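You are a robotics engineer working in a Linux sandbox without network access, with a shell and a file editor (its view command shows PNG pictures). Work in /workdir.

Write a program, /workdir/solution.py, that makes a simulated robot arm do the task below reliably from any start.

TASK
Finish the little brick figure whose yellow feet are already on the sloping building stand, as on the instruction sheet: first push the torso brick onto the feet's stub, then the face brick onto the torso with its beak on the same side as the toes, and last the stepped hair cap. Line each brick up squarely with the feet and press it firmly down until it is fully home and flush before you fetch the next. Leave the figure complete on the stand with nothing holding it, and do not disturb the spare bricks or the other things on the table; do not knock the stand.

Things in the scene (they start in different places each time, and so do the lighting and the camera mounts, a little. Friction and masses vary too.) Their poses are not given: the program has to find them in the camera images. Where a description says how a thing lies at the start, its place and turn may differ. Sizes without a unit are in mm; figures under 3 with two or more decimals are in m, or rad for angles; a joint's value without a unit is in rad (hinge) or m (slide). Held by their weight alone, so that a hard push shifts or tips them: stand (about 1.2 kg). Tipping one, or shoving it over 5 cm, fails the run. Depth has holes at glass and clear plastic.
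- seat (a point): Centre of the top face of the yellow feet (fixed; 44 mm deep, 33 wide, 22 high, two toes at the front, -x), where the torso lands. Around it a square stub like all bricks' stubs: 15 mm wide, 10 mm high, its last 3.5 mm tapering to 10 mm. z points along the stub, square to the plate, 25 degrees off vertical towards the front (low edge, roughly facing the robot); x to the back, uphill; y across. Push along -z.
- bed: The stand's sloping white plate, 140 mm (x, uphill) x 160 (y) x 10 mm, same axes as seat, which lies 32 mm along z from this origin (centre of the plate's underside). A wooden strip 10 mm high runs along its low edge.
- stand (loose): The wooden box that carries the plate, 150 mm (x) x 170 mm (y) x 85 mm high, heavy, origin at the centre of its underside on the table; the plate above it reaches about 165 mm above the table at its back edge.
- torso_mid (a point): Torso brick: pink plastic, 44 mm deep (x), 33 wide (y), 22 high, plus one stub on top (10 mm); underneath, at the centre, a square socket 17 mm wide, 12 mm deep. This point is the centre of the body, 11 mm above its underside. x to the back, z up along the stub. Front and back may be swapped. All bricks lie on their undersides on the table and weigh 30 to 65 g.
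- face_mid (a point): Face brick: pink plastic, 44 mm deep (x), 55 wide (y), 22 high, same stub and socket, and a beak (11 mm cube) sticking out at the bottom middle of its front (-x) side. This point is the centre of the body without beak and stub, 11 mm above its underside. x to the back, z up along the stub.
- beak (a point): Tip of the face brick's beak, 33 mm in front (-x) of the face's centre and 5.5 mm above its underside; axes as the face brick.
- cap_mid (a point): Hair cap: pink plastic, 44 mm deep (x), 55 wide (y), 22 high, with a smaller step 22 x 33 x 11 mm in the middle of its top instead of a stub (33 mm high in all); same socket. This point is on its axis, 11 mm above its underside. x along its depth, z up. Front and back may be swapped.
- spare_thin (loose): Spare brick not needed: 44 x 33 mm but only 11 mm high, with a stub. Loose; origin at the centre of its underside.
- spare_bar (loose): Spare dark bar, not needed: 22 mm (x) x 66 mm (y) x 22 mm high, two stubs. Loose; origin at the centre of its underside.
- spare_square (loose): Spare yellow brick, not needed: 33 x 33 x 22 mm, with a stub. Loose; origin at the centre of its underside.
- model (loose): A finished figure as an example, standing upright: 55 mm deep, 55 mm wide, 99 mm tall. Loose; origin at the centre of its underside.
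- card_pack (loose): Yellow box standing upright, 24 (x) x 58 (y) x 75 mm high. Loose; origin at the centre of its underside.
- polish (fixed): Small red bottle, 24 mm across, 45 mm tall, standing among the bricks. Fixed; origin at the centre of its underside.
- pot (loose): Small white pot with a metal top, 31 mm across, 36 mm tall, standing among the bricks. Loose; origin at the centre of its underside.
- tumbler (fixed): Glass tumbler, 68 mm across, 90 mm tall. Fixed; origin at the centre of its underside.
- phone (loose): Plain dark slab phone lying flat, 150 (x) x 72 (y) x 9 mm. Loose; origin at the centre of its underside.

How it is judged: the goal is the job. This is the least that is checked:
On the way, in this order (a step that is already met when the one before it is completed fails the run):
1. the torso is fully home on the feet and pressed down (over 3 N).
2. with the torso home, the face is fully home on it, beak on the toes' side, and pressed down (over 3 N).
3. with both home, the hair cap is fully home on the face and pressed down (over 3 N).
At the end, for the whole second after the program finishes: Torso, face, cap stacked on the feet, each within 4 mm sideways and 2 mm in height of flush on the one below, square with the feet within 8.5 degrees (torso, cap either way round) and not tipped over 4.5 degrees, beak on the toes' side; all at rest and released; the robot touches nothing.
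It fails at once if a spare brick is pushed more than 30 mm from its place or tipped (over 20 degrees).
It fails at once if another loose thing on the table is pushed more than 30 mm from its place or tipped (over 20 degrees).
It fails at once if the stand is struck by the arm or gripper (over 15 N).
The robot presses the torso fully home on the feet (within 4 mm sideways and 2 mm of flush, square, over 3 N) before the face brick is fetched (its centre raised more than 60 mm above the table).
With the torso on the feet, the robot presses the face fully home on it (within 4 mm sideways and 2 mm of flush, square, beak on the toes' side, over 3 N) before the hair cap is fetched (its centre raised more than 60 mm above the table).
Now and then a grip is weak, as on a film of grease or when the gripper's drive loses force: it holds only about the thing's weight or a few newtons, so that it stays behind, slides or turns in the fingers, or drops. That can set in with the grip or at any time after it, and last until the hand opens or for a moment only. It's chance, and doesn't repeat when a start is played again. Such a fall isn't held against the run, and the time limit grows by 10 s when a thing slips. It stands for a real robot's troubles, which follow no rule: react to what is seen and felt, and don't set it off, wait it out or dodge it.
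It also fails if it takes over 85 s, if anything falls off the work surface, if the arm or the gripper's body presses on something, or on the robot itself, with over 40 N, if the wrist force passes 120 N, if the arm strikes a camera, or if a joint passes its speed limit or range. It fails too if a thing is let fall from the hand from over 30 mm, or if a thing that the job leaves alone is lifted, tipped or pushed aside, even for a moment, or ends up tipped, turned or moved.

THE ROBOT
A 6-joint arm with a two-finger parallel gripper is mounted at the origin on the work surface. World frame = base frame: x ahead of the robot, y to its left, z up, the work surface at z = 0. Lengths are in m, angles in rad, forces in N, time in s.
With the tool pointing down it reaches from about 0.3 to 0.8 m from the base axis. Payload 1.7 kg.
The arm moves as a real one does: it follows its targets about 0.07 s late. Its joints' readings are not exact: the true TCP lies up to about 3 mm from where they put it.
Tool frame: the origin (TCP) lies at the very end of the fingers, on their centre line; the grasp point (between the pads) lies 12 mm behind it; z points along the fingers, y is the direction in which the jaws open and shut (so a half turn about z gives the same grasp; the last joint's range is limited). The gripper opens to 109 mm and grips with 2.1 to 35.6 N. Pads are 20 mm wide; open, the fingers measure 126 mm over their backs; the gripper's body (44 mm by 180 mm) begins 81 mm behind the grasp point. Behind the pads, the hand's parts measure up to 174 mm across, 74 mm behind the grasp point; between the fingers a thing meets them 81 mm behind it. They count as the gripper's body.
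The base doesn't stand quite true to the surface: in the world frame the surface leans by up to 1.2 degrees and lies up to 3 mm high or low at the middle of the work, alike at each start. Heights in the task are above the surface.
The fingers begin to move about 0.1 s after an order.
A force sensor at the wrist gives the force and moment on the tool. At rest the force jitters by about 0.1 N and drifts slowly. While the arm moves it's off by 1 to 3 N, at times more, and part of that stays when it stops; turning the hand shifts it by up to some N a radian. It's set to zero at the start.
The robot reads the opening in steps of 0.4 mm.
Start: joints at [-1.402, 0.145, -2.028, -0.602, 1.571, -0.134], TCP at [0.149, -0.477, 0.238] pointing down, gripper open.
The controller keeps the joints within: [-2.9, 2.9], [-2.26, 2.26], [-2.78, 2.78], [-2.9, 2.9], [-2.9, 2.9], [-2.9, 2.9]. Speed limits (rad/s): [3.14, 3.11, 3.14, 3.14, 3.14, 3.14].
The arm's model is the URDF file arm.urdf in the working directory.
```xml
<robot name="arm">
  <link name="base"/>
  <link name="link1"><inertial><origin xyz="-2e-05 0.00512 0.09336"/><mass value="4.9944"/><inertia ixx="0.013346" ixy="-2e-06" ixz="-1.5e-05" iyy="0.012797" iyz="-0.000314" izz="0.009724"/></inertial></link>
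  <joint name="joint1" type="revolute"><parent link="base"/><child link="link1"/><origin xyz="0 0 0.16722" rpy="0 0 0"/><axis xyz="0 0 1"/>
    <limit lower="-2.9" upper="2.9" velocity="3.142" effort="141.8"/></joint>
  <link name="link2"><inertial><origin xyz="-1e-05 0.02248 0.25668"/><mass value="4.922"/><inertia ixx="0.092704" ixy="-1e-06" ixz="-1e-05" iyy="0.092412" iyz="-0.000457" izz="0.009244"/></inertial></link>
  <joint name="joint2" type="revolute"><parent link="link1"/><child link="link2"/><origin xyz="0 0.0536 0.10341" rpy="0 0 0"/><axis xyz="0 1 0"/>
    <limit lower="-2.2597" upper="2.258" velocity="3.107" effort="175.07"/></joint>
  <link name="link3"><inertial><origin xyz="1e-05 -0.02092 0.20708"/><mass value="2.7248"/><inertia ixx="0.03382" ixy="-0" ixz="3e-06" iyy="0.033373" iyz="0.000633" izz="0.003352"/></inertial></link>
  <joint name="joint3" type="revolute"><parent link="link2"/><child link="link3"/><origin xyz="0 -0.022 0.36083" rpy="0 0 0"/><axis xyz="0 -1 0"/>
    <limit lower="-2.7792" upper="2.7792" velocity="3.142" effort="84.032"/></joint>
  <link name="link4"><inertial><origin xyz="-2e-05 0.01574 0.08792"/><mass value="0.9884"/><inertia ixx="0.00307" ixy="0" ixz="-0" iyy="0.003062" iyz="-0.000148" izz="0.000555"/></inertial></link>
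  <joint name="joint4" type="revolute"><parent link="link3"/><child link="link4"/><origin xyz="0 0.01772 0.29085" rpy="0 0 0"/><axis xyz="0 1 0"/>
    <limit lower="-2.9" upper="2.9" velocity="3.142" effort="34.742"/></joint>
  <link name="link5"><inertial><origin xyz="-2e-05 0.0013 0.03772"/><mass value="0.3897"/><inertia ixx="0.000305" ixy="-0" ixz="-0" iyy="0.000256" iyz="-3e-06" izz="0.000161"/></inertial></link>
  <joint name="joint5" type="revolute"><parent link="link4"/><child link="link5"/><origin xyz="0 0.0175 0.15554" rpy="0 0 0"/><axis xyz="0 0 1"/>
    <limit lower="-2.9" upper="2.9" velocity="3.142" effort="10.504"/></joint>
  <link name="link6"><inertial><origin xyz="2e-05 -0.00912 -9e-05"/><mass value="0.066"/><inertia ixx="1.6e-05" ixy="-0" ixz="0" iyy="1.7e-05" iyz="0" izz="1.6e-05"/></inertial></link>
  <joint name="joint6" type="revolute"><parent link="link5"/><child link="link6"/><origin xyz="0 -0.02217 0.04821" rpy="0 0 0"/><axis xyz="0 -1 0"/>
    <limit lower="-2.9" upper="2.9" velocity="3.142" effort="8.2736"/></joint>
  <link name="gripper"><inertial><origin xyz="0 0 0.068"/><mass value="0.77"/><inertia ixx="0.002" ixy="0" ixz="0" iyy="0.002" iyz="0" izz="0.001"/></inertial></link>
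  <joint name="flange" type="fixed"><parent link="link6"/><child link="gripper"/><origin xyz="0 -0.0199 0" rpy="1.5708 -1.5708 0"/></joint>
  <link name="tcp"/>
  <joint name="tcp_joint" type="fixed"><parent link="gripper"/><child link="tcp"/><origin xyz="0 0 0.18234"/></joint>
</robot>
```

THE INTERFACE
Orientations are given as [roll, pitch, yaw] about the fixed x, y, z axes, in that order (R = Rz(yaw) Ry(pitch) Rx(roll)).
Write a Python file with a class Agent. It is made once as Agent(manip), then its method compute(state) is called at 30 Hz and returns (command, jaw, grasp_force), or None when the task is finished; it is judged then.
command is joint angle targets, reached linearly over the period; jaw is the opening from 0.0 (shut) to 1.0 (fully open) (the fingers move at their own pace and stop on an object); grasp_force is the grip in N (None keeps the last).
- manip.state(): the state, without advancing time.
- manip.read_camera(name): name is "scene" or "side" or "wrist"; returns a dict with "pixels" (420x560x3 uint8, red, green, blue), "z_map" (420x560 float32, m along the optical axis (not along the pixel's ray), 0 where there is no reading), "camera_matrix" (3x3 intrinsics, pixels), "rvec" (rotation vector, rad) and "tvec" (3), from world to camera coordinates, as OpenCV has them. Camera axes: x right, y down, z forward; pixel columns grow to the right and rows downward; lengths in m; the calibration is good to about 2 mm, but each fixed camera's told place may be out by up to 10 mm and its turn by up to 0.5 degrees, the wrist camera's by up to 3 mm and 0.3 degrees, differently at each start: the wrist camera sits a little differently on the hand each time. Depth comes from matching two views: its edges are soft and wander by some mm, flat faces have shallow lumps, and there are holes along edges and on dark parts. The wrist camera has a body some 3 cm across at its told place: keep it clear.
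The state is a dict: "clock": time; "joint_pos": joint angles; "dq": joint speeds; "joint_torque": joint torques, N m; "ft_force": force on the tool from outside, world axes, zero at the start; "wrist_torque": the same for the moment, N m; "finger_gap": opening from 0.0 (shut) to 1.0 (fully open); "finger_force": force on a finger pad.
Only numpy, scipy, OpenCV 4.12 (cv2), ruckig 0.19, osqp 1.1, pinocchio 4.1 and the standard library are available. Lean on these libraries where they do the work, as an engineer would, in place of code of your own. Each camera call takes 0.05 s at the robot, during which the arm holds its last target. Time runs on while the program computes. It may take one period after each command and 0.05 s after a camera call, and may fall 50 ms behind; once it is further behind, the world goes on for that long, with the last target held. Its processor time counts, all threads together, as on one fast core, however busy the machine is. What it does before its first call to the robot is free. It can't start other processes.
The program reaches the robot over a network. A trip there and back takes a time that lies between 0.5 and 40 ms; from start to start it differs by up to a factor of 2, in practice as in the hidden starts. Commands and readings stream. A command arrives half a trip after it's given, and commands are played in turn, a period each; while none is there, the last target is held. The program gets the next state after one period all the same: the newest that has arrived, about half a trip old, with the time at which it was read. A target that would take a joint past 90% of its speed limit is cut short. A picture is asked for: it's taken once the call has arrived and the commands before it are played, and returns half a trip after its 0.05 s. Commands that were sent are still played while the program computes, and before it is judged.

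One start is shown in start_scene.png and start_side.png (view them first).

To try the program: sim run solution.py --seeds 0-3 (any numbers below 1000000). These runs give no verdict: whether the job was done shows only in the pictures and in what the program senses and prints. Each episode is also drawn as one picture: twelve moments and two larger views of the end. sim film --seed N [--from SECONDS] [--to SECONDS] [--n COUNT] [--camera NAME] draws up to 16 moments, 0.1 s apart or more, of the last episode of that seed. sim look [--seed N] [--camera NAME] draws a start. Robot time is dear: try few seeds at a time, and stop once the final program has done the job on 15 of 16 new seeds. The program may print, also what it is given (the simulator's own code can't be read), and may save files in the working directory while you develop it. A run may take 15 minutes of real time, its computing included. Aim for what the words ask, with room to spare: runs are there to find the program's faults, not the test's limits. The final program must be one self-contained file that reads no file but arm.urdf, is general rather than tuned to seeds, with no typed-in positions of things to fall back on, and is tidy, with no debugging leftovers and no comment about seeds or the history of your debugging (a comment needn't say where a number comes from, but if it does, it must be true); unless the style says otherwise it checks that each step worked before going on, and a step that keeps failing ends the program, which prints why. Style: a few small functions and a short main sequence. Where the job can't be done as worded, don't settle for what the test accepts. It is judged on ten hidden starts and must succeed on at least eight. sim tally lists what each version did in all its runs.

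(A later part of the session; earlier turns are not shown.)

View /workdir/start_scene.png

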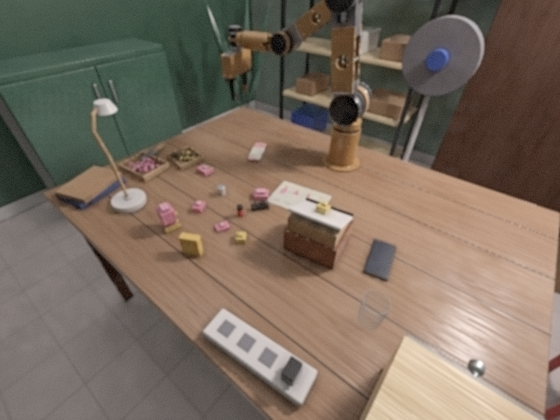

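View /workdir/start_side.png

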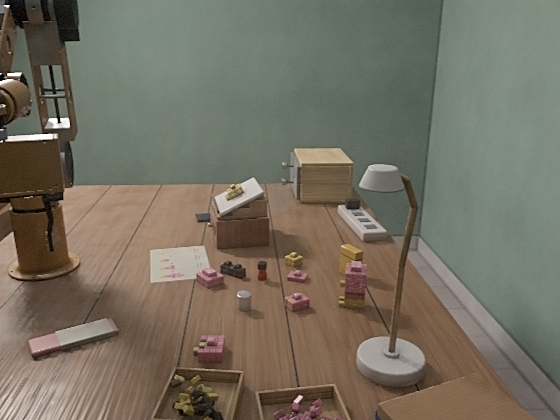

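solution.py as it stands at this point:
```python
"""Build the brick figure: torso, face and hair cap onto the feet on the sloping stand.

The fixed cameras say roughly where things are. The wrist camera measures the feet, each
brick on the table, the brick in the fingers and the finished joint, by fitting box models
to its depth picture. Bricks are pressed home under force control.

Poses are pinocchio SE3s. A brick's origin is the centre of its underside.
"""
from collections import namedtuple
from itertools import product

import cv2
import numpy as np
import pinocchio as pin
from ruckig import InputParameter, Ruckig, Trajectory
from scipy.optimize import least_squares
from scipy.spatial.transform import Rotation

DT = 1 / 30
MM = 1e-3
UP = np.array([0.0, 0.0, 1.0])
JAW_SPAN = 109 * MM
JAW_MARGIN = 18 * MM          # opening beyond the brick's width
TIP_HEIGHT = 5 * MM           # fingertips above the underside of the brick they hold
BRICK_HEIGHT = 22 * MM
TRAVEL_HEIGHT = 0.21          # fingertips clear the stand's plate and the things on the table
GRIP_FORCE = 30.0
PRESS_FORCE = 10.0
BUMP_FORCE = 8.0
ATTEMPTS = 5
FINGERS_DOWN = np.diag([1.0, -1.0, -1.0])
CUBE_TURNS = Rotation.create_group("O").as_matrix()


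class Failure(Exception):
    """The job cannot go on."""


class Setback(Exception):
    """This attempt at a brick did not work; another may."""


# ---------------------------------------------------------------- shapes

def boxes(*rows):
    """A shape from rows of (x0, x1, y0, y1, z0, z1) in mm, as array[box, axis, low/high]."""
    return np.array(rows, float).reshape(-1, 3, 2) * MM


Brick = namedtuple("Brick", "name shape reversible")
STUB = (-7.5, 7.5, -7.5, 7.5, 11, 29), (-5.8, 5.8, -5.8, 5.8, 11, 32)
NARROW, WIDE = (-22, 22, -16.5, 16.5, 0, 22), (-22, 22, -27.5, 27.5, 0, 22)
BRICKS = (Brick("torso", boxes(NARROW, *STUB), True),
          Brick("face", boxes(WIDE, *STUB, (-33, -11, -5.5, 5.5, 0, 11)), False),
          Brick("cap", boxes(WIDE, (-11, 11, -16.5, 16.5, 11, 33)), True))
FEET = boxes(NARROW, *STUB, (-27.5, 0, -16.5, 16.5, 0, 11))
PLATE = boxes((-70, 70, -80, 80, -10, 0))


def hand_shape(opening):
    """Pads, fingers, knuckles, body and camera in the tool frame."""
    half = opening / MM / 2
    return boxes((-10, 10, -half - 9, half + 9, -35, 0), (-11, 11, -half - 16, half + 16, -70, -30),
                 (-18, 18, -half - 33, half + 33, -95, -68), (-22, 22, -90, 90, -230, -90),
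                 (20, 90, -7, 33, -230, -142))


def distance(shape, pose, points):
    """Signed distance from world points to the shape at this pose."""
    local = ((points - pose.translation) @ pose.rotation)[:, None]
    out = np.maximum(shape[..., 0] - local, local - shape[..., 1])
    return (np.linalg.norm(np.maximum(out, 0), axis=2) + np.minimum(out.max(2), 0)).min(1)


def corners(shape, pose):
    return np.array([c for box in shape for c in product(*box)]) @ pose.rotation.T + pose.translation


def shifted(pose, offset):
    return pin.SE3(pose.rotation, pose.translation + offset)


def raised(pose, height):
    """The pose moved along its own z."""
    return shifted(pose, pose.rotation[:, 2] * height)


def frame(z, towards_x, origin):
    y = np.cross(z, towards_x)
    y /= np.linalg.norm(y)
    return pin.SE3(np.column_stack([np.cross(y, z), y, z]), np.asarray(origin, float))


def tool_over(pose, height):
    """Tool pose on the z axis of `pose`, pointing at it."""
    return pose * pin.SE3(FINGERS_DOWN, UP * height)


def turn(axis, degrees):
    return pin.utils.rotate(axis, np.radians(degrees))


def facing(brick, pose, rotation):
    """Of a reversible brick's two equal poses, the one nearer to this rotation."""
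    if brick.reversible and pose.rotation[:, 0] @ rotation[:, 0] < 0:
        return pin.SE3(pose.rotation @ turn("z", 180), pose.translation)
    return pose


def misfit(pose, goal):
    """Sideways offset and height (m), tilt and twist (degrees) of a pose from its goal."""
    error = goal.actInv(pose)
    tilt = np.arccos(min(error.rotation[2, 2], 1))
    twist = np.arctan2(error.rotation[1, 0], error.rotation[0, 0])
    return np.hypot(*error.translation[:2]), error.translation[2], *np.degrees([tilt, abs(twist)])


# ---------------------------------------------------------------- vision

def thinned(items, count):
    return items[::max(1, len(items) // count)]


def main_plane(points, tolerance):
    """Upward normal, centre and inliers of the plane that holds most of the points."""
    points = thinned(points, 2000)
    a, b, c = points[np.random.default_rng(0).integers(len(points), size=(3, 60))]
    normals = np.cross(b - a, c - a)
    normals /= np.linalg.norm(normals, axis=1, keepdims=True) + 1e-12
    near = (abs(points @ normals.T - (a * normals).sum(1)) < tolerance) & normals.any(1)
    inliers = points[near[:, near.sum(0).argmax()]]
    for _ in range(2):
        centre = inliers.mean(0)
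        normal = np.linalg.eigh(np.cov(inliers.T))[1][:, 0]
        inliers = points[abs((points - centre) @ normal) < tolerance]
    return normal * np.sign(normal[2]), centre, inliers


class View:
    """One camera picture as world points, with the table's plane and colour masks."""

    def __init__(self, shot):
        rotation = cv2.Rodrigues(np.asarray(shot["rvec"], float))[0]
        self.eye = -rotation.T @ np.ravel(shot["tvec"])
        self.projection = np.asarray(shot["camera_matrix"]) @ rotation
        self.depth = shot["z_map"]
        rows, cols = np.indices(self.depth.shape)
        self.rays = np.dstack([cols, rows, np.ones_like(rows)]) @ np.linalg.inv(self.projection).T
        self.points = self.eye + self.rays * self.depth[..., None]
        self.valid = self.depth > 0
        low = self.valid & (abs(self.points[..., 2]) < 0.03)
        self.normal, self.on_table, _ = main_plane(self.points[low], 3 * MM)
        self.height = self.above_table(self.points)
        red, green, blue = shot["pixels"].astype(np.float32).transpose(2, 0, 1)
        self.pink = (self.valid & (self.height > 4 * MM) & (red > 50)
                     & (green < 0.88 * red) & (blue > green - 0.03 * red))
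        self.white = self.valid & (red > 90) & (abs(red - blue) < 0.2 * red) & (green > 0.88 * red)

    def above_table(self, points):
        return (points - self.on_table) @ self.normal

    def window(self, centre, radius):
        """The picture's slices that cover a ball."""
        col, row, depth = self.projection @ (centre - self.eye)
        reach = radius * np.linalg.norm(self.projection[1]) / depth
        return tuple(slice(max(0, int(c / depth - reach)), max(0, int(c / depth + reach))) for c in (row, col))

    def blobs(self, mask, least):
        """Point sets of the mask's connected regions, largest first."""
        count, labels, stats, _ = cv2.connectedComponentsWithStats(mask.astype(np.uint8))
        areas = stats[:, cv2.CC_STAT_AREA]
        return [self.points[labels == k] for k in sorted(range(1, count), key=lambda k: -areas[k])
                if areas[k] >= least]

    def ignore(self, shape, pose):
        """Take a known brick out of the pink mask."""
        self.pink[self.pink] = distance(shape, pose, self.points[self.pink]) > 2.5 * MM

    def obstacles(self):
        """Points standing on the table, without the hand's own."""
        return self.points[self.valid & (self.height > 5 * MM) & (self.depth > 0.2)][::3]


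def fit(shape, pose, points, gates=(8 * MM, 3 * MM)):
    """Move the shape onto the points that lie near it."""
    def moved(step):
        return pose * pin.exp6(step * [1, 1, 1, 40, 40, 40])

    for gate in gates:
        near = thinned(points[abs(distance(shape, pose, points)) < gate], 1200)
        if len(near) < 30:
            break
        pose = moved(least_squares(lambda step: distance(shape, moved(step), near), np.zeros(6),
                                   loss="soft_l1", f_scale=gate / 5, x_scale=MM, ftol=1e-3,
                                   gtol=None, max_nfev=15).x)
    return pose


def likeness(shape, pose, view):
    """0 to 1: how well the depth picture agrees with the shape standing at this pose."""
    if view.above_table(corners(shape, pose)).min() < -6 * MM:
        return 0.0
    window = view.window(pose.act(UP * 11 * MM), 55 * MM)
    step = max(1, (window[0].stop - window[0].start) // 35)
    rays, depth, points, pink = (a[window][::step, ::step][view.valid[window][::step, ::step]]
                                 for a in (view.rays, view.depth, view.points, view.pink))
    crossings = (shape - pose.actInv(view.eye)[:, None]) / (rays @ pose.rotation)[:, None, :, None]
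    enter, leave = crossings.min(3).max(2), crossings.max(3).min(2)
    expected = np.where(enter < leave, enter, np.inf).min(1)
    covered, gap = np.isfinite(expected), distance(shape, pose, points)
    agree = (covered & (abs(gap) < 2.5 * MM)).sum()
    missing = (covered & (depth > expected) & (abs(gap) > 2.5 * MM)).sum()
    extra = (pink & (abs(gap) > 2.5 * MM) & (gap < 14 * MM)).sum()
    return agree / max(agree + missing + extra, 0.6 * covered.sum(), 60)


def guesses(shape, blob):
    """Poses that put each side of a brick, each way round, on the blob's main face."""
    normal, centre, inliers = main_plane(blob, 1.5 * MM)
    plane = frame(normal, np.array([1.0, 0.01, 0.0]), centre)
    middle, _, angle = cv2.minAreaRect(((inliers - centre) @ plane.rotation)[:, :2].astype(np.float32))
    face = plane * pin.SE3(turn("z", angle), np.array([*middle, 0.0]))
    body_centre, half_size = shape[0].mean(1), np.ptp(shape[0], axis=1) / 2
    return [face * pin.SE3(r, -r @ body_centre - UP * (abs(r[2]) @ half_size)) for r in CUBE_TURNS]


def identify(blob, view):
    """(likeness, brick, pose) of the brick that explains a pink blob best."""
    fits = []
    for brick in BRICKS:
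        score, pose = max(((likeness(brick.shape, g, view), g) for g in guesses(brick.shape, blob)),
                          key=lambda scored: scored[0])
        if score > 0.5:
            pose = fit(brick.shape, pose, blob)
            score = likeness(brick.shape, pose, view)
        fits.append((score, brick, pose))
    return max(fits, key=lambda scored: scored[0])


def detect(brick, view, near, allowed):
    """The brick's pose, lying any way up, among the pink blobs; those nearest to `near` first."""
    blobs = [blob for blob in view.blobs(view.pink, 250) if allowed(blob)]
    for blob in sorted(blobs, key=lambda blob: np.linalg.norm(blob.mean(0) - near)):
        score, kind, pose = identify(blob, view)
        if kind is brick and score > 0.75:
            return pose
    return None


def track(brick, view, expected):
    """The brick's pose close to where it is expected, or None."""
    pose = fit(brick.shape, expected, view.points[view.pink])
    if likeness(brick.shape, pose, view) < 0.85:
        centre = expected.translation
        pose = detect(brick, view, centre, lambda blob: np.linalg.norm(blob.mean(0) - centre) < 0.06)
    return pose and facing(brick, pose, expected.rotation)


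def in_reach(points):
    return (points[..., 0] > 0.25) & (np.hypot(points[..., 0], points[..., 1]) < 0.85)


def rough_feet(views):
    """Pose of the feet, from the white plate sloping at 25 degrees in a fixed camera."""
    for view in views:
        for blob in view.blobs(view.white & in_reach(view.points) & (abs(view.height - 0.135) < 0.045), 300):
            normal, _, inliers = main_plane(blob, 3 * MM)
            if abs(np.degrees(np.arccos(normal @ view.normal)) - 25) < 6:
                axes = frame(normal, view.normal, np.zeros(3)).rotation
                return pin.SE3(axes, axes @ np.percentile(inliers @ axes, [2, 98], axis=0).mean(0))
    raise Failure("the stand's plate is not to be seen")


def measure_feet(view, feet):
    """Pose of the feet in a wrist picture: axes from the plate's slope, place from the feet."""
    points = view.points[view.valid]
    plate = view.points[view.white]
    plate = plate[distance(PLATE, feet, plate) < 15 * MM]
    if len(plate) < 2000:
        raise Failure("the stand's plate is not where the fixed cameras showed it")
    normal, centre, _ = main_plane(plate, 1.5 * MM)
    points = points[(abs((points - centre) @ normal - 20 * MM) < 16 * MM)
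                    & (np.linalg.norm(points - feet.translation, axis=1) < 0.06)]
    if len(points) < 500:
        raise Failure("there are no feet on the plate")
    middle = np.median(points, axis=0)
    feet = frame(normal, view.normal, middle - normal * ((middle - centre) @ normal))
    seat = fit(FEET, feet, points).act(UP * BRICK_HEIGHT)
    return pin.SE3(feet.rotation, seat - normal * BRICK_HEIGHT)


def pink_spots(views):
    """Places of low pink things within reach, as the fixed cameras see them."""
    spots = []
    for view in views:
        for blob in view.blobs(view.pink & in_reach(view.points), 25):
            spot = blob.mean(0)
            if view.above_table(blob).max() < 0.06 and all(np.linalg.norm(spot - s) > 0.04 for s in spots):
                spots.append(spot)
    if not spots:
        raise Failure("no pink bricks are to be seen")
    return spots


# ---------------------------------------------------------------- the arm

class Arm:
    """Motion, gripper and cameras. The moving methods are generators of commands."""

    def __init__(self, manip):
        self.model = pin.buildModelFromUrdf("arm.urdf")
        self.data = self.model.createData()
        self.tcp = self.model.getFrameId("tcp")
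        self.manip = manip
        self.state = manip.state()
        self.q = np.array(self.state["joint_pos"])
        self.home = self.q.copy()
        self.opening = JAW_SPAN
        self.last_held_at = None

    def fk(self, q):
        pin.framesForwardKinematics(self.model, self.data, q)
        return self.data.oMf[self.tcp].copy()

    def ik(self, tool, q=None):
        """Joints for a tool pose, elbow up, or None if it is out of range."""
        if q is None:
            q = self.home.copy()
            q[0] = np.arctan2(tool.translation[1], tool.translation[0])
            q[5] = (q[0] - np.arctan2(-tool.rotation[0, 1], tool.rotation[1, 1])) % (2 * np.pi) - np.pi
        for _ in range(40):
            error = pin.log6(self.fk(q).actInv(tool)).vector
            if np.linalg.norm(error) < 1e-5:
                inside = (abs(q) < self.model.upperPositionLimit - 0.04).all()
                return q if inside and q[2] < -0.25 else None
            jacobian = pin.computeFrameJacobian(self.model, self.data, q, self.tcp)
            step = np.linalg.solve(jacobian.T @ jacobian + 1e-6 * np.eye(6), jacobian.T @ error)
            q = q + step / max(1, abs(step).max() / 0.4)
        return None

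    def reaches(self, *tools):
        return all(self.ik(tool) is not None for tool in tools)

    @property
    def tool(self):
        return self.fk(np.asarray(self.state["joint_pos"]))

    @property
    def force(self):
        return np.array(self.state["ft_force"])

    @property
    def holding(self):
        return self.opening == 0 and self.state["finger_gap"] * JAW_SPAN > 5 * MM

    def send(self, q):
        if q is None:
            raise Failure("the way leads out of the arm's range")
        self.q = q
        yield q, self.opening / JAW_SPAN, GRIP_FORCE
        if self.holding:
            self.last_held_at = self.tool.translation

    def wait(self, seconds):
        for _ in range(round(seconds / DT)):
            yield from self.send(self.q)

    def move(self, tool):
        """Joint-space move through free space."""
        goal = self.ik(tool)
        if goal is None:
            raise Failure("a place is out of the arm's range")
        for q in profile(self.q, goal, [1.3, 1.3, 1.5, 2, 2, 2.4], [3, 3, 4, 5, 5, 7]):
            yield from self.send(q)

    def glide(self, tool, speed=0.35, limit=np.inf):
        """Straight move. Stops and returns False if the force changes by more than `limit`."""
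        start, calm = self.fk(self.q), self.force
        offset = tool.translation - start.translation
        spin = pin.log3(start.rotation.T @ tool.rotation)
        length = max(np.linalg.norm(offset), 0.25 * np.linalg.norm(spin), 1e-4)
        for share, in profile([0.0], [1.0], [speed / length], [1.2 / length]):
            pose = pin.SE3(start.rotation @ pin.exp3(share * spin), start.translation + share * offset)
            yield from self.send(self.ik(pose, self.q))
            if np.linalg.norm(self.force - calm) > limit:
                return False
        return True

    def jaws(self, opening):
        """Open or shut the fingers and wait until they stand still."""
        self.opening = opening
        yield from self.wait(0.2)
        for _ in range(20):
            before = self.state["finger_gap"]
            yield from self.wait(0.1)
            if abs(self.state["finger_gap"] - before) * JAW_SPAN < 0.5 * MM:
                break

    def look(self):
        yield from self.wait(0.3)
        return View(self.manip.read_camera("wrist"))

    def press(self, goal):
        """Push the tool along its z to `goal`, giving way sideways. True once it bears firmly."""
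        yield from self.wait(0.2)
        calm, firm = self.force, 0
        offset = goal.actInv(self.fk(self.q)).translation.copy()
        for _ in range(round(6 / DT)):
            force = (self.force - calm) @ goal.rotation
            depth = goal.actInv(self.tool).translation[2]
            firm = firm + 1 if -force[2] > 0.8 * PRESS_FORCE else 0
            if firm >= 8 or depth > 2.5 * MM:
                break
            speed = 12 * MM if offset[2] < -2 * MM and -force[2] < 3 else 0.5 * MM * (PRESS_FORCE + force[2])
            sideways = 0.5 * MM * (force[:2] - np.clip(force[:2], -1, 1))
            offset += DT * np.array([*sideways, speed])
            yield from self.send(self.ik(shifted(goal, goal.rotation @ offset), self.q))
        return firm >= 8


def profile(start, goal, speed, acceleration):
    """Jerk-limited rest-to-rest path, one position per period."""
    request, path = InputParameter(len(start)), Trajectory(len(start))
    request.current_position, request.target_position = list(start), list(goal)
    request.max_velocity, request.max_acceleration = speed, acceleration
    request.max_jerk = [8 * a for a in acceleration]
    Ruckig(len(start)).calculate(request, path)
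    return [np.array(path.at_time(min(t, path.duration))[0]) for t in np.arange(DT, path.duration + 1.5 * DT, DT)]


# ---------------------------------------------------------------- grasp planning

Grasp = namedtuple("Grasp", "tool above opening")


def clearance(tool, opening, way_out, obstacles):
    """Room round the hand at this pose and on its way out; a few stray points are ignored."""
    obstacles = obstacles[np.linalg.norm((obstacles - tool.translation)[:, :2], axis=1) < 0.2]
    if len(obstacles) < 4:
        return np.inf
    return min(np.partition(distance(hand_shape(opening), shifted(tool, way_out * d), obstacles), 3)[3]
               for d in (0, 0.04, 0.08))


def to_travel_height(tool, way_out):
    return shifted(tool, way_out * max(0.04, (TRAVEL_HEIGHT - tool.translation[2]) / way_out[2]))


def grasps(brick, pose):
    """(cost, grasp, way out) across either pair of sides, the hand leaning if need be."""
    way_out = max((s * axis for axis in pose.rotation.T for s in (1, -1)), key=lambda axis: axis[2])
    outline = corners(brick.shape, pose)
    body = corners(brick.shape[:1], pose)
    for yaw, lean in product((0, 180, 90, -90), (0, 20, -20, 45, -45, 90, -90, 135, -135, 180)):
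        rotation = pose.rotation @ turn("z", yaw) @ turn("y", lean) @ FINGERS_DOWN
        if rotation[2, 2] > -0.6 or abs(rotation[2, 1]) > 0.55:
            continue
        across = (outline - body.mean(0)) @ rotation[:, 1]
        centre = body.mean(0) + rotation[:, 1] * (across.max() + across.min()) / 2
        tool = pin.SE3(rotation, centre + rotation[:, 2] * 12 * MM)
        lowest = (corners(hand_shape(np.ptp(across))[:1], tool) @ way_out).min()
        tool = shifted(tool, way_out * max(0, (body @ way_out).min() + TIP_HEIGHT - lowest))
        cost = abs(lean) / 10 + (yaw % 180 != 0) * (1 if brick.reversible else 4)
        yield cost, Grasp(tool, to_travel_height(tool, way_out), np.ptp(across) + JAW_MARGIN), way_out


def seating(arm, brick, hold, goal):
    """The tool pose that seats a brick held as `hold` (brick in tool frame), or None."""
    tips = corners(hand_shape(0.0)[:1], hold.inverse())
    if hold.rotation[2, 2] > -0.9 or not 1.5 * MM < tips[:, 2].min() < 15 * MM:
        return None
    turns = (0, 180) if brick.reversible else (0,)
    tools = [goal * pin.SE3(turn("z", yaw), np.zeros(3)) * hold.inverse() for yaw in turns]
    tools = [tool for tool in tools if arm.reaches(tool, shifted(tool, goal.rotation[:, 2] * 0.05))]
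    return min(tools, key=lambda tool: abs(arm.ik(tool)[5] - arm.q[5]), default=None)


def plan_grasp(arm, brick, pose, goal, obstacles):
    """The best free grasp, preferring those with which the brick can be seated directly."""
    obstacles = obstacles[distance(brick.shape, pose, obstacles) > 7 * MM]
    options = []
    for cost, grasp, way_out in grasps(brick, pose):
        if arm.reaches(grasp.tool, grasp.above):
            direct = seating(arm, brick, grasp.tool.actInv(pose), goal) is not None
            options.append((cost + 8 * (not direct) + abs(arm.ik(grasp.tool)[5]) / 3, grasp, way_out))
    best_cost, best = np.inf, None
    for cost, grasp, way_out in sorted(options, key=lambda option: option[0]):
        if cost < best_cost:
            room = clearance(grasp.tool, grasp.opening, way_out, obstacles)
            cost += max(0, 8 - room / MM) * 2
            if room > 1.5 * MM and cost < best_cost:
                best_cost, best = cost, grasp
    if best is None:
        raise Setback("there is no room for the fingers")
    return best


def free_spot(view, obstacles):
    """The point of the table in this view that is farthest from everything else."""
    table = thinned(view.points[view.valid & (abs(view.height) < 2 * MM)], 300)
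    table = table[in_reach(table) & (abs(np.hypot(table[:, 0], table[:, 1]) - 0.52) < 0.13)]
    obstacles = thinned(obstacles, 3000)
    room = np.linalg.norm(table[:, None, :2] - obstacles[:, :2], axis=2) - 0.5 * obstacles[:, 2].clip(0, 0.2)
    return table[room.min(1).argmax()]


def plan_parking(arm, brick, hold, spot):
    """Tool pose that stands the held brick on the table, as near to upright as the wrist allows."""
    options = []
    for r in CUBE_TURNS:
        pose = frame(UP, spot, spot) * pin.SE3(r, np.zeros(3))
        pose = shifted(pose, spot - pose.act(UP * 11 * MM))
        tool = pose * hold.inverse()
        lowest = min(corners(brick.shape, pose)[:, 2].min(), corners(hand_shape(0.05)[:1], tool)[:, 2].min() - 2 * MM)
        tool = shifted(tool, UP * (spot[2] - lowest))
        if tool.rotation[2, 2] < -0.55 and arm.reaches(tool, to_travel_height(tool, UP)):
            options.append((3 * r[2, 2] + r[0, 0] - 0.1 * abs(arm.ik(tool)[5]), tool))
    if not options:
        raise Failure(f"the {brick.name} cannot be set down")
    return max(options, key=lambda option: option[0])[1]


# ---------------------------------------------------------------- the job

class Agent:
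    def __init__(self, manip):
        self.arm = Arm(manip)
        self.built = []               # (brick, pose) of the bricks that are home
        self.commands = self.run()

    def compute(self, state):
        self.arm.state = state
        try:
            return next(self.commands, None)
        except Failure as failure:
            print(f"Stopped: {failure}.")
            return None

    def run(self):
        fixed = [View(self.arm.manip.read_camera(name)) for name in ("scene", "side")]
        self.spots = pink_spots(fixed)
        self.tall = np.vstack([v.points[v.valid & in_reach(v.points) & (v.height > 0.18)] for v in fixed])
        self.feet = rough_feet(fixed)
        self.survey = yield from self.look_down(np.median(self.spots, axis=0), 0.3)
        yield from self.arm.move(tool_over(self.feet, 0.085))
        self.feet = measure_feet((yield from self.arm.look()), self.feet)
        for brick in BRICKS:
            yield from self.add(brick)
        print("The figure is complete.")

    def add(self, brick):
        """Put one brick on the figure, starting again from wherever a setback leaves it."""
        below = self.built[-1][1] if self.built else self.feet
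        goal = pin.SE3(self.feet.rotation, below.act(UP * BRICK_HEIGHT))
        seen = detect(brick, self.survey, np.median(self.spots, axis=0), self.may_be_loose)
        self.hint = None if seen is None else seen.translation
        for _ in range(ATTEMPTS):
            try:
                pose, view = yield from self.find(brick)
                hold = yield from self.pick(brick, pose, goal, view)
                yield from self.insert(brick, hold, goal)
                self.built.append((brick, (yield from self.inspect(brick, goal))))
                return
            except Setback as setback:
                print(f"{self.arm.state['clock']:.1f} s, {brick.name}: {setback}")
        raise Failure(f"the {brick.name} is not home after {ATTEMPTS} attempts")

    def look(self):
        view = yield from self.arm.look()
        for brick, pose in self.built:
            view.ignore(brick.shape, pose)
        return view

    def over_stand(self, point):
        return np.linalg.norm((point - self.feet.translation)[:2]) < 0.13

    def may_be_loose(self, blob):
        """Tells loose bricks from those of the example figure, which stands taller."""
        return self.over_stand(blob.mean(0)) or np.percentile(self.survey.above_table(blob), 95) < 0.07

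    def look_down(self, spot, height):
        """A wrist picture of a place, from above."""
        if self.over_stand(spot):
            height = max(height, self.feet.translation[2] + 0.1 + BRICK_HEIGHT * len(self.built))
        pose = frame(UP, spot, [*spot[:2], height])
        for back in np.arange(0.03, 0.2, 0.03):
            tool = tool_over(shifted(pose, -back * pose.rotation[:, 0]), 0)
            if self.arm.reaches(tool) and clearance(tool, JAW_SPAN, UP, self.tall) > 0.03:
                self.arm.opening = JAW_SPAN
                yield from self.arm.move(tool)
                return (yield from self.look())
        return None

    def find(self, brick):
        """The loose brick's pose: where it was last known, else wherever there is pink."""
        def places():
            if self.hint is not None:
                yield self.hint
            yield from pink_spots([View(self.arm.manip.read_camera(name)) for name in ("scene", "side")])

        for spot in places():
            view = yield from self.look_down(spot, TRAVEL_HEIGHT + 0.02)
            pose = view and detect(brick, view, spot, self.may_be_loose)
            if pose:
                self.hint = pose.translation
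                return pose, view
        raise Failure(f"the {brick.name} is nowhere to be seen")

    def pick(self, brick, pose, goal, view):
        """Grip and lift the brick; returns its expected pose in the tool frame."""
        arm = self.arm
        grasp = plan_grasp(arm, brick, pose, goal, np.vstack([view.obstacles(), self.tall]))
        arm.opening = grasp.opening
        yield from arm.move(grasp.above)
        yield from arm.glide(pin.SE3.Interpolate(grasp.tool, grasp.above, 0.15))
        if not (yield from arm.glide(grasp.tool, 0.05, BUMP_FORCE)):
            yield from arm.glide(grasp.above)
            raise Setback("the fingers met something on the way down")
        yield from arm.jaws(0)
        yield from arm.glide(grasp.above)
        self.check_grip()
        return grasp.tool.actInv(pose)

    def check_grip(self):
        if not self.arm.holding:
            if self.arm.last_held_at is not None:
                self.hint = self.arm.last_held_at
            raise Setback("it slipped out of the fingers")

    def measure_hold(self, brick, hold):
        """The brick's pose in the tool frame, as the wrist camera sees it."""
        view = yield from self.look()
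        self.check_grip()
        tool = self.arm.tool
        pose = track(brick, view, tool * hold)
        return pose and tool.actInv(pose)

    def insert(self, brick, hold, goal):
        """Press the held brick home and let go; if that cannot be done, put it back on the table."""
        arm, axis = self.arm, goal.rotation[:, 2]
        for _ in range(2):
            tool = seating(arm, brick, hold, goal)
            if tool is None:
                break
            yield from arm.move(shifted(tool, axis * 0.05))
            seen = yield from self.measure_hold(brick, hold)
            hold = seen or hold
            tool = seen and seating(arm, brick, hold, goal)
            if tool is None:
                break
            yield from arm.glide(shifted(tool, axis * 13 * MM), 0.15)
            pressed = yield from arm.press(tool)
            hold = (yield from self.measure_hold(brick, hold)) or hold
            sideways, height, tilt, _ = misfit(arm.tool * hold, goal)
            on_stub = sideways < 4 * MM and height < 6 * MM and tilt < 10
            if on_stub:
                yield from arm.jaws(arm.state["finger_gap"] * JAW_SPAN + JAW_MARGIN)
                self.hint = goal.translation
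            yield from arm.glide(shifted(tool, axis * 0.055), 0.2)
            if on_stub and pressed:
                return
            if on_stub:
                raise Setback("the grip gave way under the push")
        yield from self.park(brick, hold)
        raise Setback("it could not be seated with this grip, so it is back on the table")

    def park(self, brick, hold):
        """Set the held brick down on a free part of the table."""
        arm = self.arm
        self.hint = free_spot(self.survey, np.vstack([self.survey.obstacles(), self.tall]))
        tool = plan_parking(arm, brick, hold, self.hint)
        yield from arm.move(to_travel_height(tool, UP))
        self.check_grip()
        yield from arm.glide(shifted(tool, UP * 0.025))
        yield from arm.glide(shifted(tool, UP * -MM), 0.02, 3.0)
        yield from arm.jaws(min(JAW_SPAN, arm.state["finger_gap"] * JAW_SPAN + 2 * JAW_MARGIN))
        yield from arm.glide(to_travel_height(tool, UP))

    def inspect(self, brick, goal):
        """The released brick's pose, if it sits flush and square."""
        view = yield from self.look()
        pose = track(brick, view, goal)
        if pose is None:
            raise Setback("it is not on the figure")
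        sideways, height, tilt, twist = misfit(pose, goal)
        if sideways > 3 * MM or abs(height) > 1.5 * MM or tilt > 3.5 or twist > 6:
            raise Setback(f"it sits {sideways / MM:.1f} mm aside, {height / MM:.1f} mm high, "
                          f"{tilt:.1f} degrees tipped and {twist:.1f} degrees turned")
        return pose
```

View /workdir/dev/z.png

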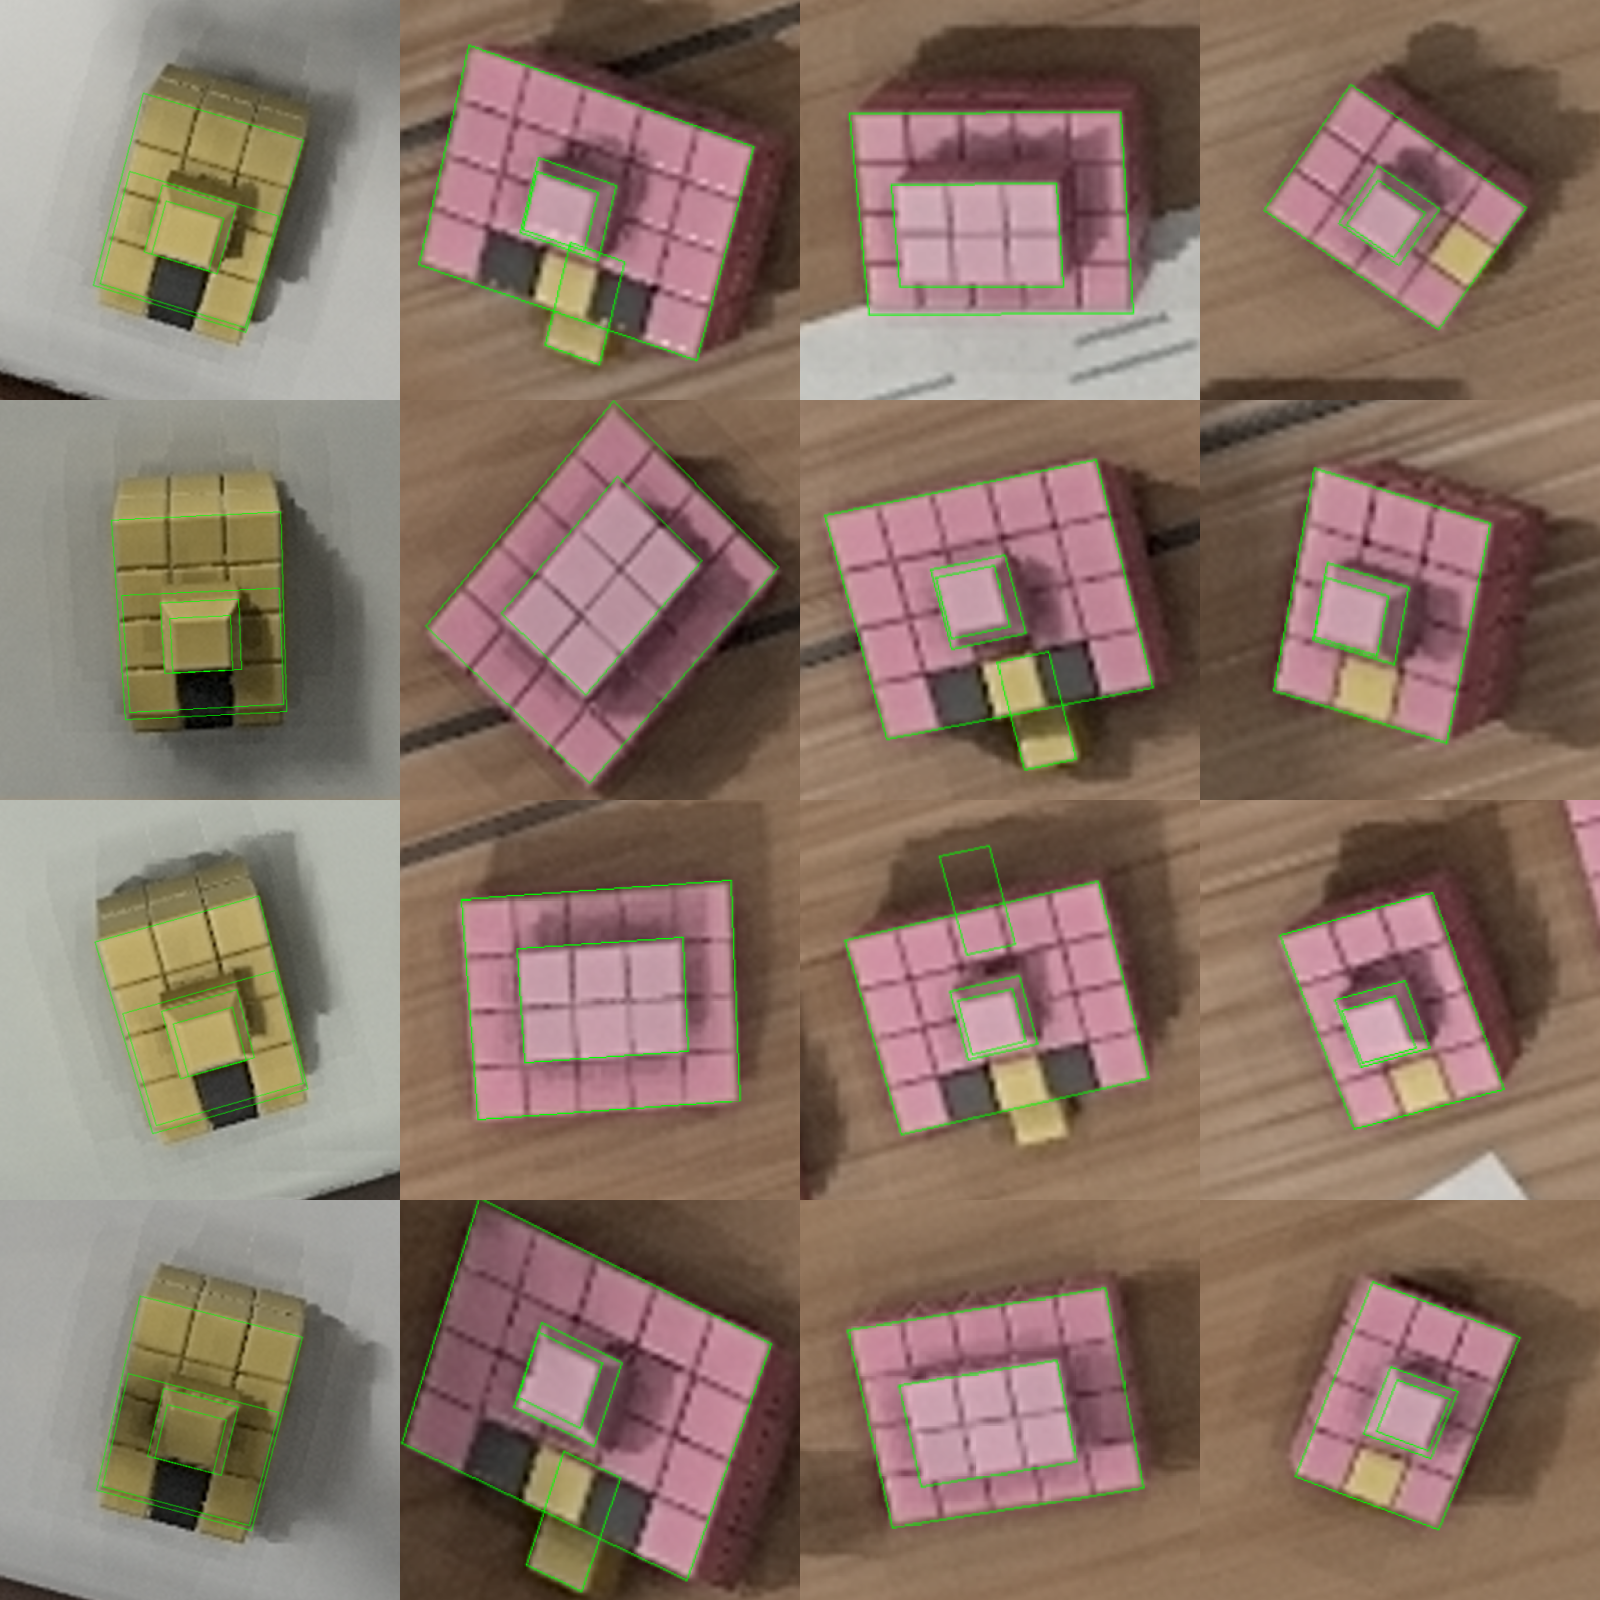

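```bash
cd /workdir; python3 - <<'E'
s=open('solution.py').read()
s=s.replace('FEET = boxes(NARROW, *STUB, (-27.5, 0, -16.5, 16.5, 0, 11))','FEET = boxes(NARROW, *STUB)')
s=s.replace("(abs((points - centre) @ normal - 20 * MM) < 16 * MM)","(abs((points - centre) @ normal - 25 * MM) < 11 * MM)")
s=s.replace('''        self.pink = (self.valid & (self.height > 4 * MM) & (red > 50)
                     & (green < 0.88 * red) & (blue > green - 0.03 * red))
''','''        standing = self.valid & (self.height > 4 * MM) & (red > 50)
        self.pink = standing & (green < 0.88 * red) & (blue > green - 0.03 * red)
        self.yellow = standing & (green > 0.75 * red) & (blue < 0.8 * green)
''')
s=s.replace('''def identify(blob, view):''','''def beak_forward(pose, view):
    """The face's pose, turned so that its front is the end with the yellow beak."""
    x, y, z = ((view.points[view.yellow] - pose.translation) @ pose.rotation).T / MM
    x = x[(abs(x) < 35) & (abs(y) < 8) & (abs(z - 12) < 12)]
    return pose * pin.SE3(turn("z", 180 if (x > 0).sum() > (x < 0).sum() else 0), np.zeros(3))


def identify(blob, view):''')
s=s.replace('''            pose = fit(brick.shape, pose, blob)
''','''            pose = fit(brick.shape, pose if brick.reversible else beak_forward(pose, view), blob)
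''')
open('solution.py','w').write(s)
E
OMP_NUM_THREADS=1 python3 dev/off1.py | grep -E "face|feet"
cat > dev/tail.py <<'E'


# ======== development wrapper
import pickle as _pk, time as _t, os as _os
np.set_printoptions(precision=1, suppress=True, linewidth=150)
_A = Agent
_LOG = dict(shots=[], st=[])
class _M:
    def __init__(s, m): s.m = m; s.clock = 0
    def state(s): return s.m.state()
    def read_camera(s, n):
        c = s.m.read_camera(n); _LOG['shots'].append(dict(c, name=n, clock=s.clock)); return c
def _d(p):
    return f"{p.translation*1e3} {np.degrees(pin.rpy.matrixToRpy(p.rotation))}"
_track = track
def track(brick, view, expected):
    p = _track(brick, view, expected)
    print(f"  {_ag.arm.state['clock']:.1f} track {brick.name}", p and (_d(expected.actInv(p)), round(likeness(brick.shape, p, view), 2)))
    return p
_pg = plan_grasp
def plan_grasp(arm, brick, pose, goal, obstacles):
    g = _pg(arm, brick, pose, goal, obstacles)
    o = obstacles[distance(brick.shape, pose, obstacles) > 7 * MM]
    print(f"  {arm.state['clock']:.1f} grasp {brick.name} at {_d(pose)} hold {np.degrees(pin.rpy.matrixToRpy(pose.rotation.T@g.tool.rotation@FINGERS_DOWN))} room {clearance(g.tool,g.opening,UP,o)*1e3:.0f}")
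    return g
_press = Arm.press
def _p(s, goal, *a):
    t0 = s.state['clock']; f0 = s.force; tr = []
    g = _press(s, goal, *a)
    try:
        while True:
            c = next(g); tr.append([s.state['clock'], *goal.actInv(s.fk(s.q)).translation*1e3, *goal.actInv(s.tool).translation*1e3, *((s.force-f0)@goal.rotation)]); yield c
    except StopIteration as e:
        tr = np.array(tr); _LOG.setdefault('press', []).append(tr)
        print(f"  {t0:.1f} press {e.value} {tr[-1,0]-t0:.1f}s end {tr[-1,4:7]} F {tr[-1,7:]} max {abs(tr[:,7:]).max(0)}")
        return e.value
Arm.press = _p
class Agent(_A):
    def __init__(s, m):
        global _ag
        _ag = s; s.m = _M(m); super().__init__(s.m)
    def compute(s, st):
        s.m.clock = st['clock']
        try:
            c = super().compute(st)
            if c is not None: c = _inject(s, st, c)
        except Exception:
            import traceback; print(traceback.format_exc()); c = None
        _LOG['st'].append((st, c))
        if c is None:
            name = f"{s.feet.translation[0]*1e3:.0f}_{s.feet.translation[1]*1e3:.0f}" if hasattr(s,'feet') else 'x'
            for b, p in s.built: print('  built', b.name, _d(s.feet.actInv(p)))
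            print('  log', name)
            _pk.dump(_LOG, open(f'/workdir/dev/data/r_{name}.pkl', 'wb'))
        return c
def _inject(s, st, c): return c
E
cat > dev/run.sh <<'E'
cd /workdir; cat solution.py dev/tail.py $2 > dev/wrapped.py; sim run dev/wrapped.py --seeds $1
E
bash dev/run.sh 0-1
```

```text
feet [0.614  0.1961 0.1353] [ 0.0026 -0.4223 -0.2887] 0.05883218000000001
feet [0.6139 0.1952 0.1352] [ 0.0027 -0.4218 -0.2892] 0.04103933000000004
2 2163 0.96 face [ 0.5776 -0.0161  0.0067] [  0.2   0.3 -37.2] 0.12
3 3612 0.99 face [ 0.5769 -0.0171  0.0066] [  0.2   0.3 -38.3] 0.13
feet [0.6233 0.2263 0.1351] [ 0.0065 -0.4235  0.0474] 0.03533293000000004
feet [0.6232 0.2255 0.1351] [ 0.0067 -0.4232  0.0457] 0.03813876999999999
2 2161 0.97 face [ 0.6001 -0.0871  0.0049] [-0.4  0.  -6.4] 0.11
3 5252 0.94 face [ 0.5998 -0.0879  0.0053] [ 0.1  0.  -5. ] 0.08
feet [0.6461 0.1787 0.1336] [ 0.0075 -0.4251  0.267 ] 0.03514462000000007
feet [0.6459 0.1783 0.1337] [ 0.0075 -0.4241  0.2671] 0.03960322999999999
2 1801 0.98 face [ 0.4779 -0.1325  0.0053] [ 0.   0.4 -4. ] 0.1
3 3931 0.96 face [ 0.4769 -0.1331  0.0057] [-0.   0.6 -3.2] 0.1
feet [0.704  0.1245 0.1326] [-0.0015 -0.4249 -0.2466] 0.0518645499999999
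feet [0.7038 0.1245 0.1325] [-0.0019 -0.4254 -0.2464] 0.04075698999999977
2 2594 0.92 face [ 0.6873 -0.0774  0.0031] [ -0.8   0.  -42.5] 0.12
3 1836 0.78 face [ 0.6705 -0.0707  0.0028] [  -0.6   -1.6 -132.6] 0.13
seed 0: ran (49.44 s, 1.34 s of it while the program computed)
  peaks (forces smoothed over 0.04 s; joint_speed as a share of its limit): {'wrist_N': 10.96, 'joint_speed': 0.75}
  printed:
      4.9 grasp torso at [ 496.1 -105.2    6.9] [  -0.9   -0.6 -143.8] hold [   0.    0. -180.] room 20
      10.5 track torso ('[0.7 0.9 1.4] [ 0.4 -0.1 -0.8]', np.float64(0.95))
      11.1 press True 2.5s end [ 1.3 -0.6  0.5] F [-0.2  0.5 -9.9] max [1.  0.9 9.9]
      13.9 track torso ('[0.2 0.  0. ] [-0.2 -0.4 -0.2]', np.float64(0.91))
      15.4 track torso ('[-0.6  1.3 -0.5] [ 0.2  0.5 -0.5]', np.float64(0.88))
      17.0 grasp face at [576.  -16.5   5.1] [ -0.3   0.8 -37.8] hold [ 0. 20. -0.] room 7
      22.5 track face ('[ 0.5 -0.8  1.6] [ 0.  -0.4  0.1]', np.float64(0.97))
      23.1 press True 2.1s end [-2.6 -0.7 -1.8] F [ 4.5  1.7 -8. ] max [4.6 1.8 8. ]
      25.6 track face ('[ 0.1 -0.4  0. ] [-0.  -0.6 -0.1]', np.float64(0.95))
      27.1 track face ('[-1.   1.2  1.4] [-0.1 -0.  -0. ]', np.float64(0.97))
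      28.6 grasp cap at [432.2 -49.8   7.9] [  0.3  -1.3 163.3] hold [  0.  -0. 180.] room 28
      33.9 track cap ('[-1.1  0.4  1.2] [-0.2  0.4 -0. ]', np.float64(0.85))
      34.5 press False 2.1s end [ 0.2 -0.1  2.4] F [ 0.  -0.  -2.8] max [0.7 0.7 3. ]
      37.0 track cap ('[0.  0.1 2. ] [-0.1  0.1 -0. ]', np.float64(0.95))
    38.1 s, cap: the grip gave way under the push
      39.4 grasp cap at [586.8 204.7 195.5] [ -0.2  24.3 163.3] hold [  0.   0. 180.] room 17
      43.1 track cap ('[ 2.1  0.4 -1.2] [-0.1  0.1  0.2]', np.float64(0.89))
      43.7 press True 2.6s end [ 1.1 -0.6  1.2] F [-0.1  1.1 -9.2] max [1.  1.3 9.2]
      46.6 track cap ('[0.  0.5 0. ] [ 0.  -0.2 -0.1]', np.float64(0.97))
      48.1 track cap ('[-1.6  1.3 -1.1] [-0.1 -0.1  0.1]', np.float64(0.95))
    The figure is complete.
      built torso [-0.6  1.3 21.5] [ 0.2  0.5 -0.5]
      built face [-1.3  2.4 44.8] [-0.1 -0.  -0. ]
      built cap [-3.   3.7 65.7] [-0.1 -0.1  0.1]
      log 614_196
seed 1: ran (63.98 s, 1.96 s of it while the program computed)
  peaks (forces smoothed over 0.04 s; joint_speed as a share of its limit): {'wrist_N': 20.52, 'joint_speed': 0.76}
  printed:
      4.9 grasp torso at [463.2 -57.3   5.3] [ -0.   -0.9 179.9] hold [ -0.   0. 180.] room 9
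      10.1 track torso ('[ 0.5 -2.2 -1.6] [ 0.1 -0.2 -0.7]', np.float64(0.94))
      10.7 press True 2.1s end [ 1.   0.1 -0.1] F [-1.2 -0.  -9.2] max [2.  0.9 9.3]
      13.1 track torso ('[ 0. -0. -0.] [-0.  -0.3 -0.1]', np.float64(0.96))
      14.6 track torso ('[-0.6  0.5 -0.2] [-0.2  0.1 -0.2]', np.float64(0.93))
      16.2 grasp face at [ 477.2 -133.     5.4] [ 0.4  0.9 -3.8] hold [0. 0. 0.] room 20
      21.4 track face ('[-0.2  1.6  2.1] [-0.5 -0.3  0.4]', np.float64(0.94))
      22.0 press True 2.0s end [ 0.9 -0.1 -0.2] F [-1.4  0.1 -9.6] max [1.5 0.9 9.6]
      24.3 track face ('[-0.   0.3 -0. ] [-0.   0.3 -0.6]', np.float64(0.96))
      25.8 track face ('[-0.8  0.7 -0.1] [-0.   0.1 -0. ]', np.float64(0.89))
      27.3 grasp cap at [ 560.1 -223.6    4.5] [  0.3  -0.5 166.6] hold [-0.  0. 90.] room 21
      33.0 track cap ('[-2.2  1.2  2.5] [ 0.   0.2 -0.2]', np.float64(0.99))
      33.6 press True 1.0s end [ 0.1 -1.9 -9. ] F [-0.2  1.4 -6.1] max [0.5 2.7 6.9]
      35.0 track cap ('[-0.2 -0.1  0. ] [-0.2  0.2  0.2]', np.float64(0.98))
      36.2 track cap ('[-0.1 -0.  -0. ] [ 0.1 -0.2 -0. ]', np.float64(0.98))
      36.8 press True 1.0s end [ 0.1 -2.  -9. ] F [ -0.1   1.6 -10.1] max [ 1.   2.1 10.6]
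      38.1 track cap ('[ 0.1  0.1 -0. ] [-0.1 -0.1  0.1]', np.float64(0.97))
    43.2 s, cap: it could not be seated with this grip, so it is back on the table
      44.7 grasp cap at [557.2 116.5   3. ] [  -0.4   -0.5 -165.5] hold [  0.   0. 180.] room 23
      49.9 track cap ('[-0.3 -2.4  2.1] [-0.2  0.1 -0.3]', np.float64(0.93))
      50.5 press False 2.1s end [-0.   0.   2.4] F [ 0.2 -0.1 -0.9] max [1.  0.9 1.4]
      52.9 track cap ('[ 0.1 -0.3 -0. ] [-0.  -0.1  0. ]', np.float64(0.89))
    54.0 s, cap: the grip gave way under the push
    Stopped: the cap is nowhere to be seen.
      built torso [-0.6  0.5 21.8] [-0.2  0.1 -0.2]
      built face [-1.4  1.2 43.8] [-0.   0.1 -0. ]
      log 646_178
seed 0 drawn, picture: /workdir/pics/film_8_0.png
seed 1 drawn, picture: /workdir/pics/film_8_1.png
2 run
```

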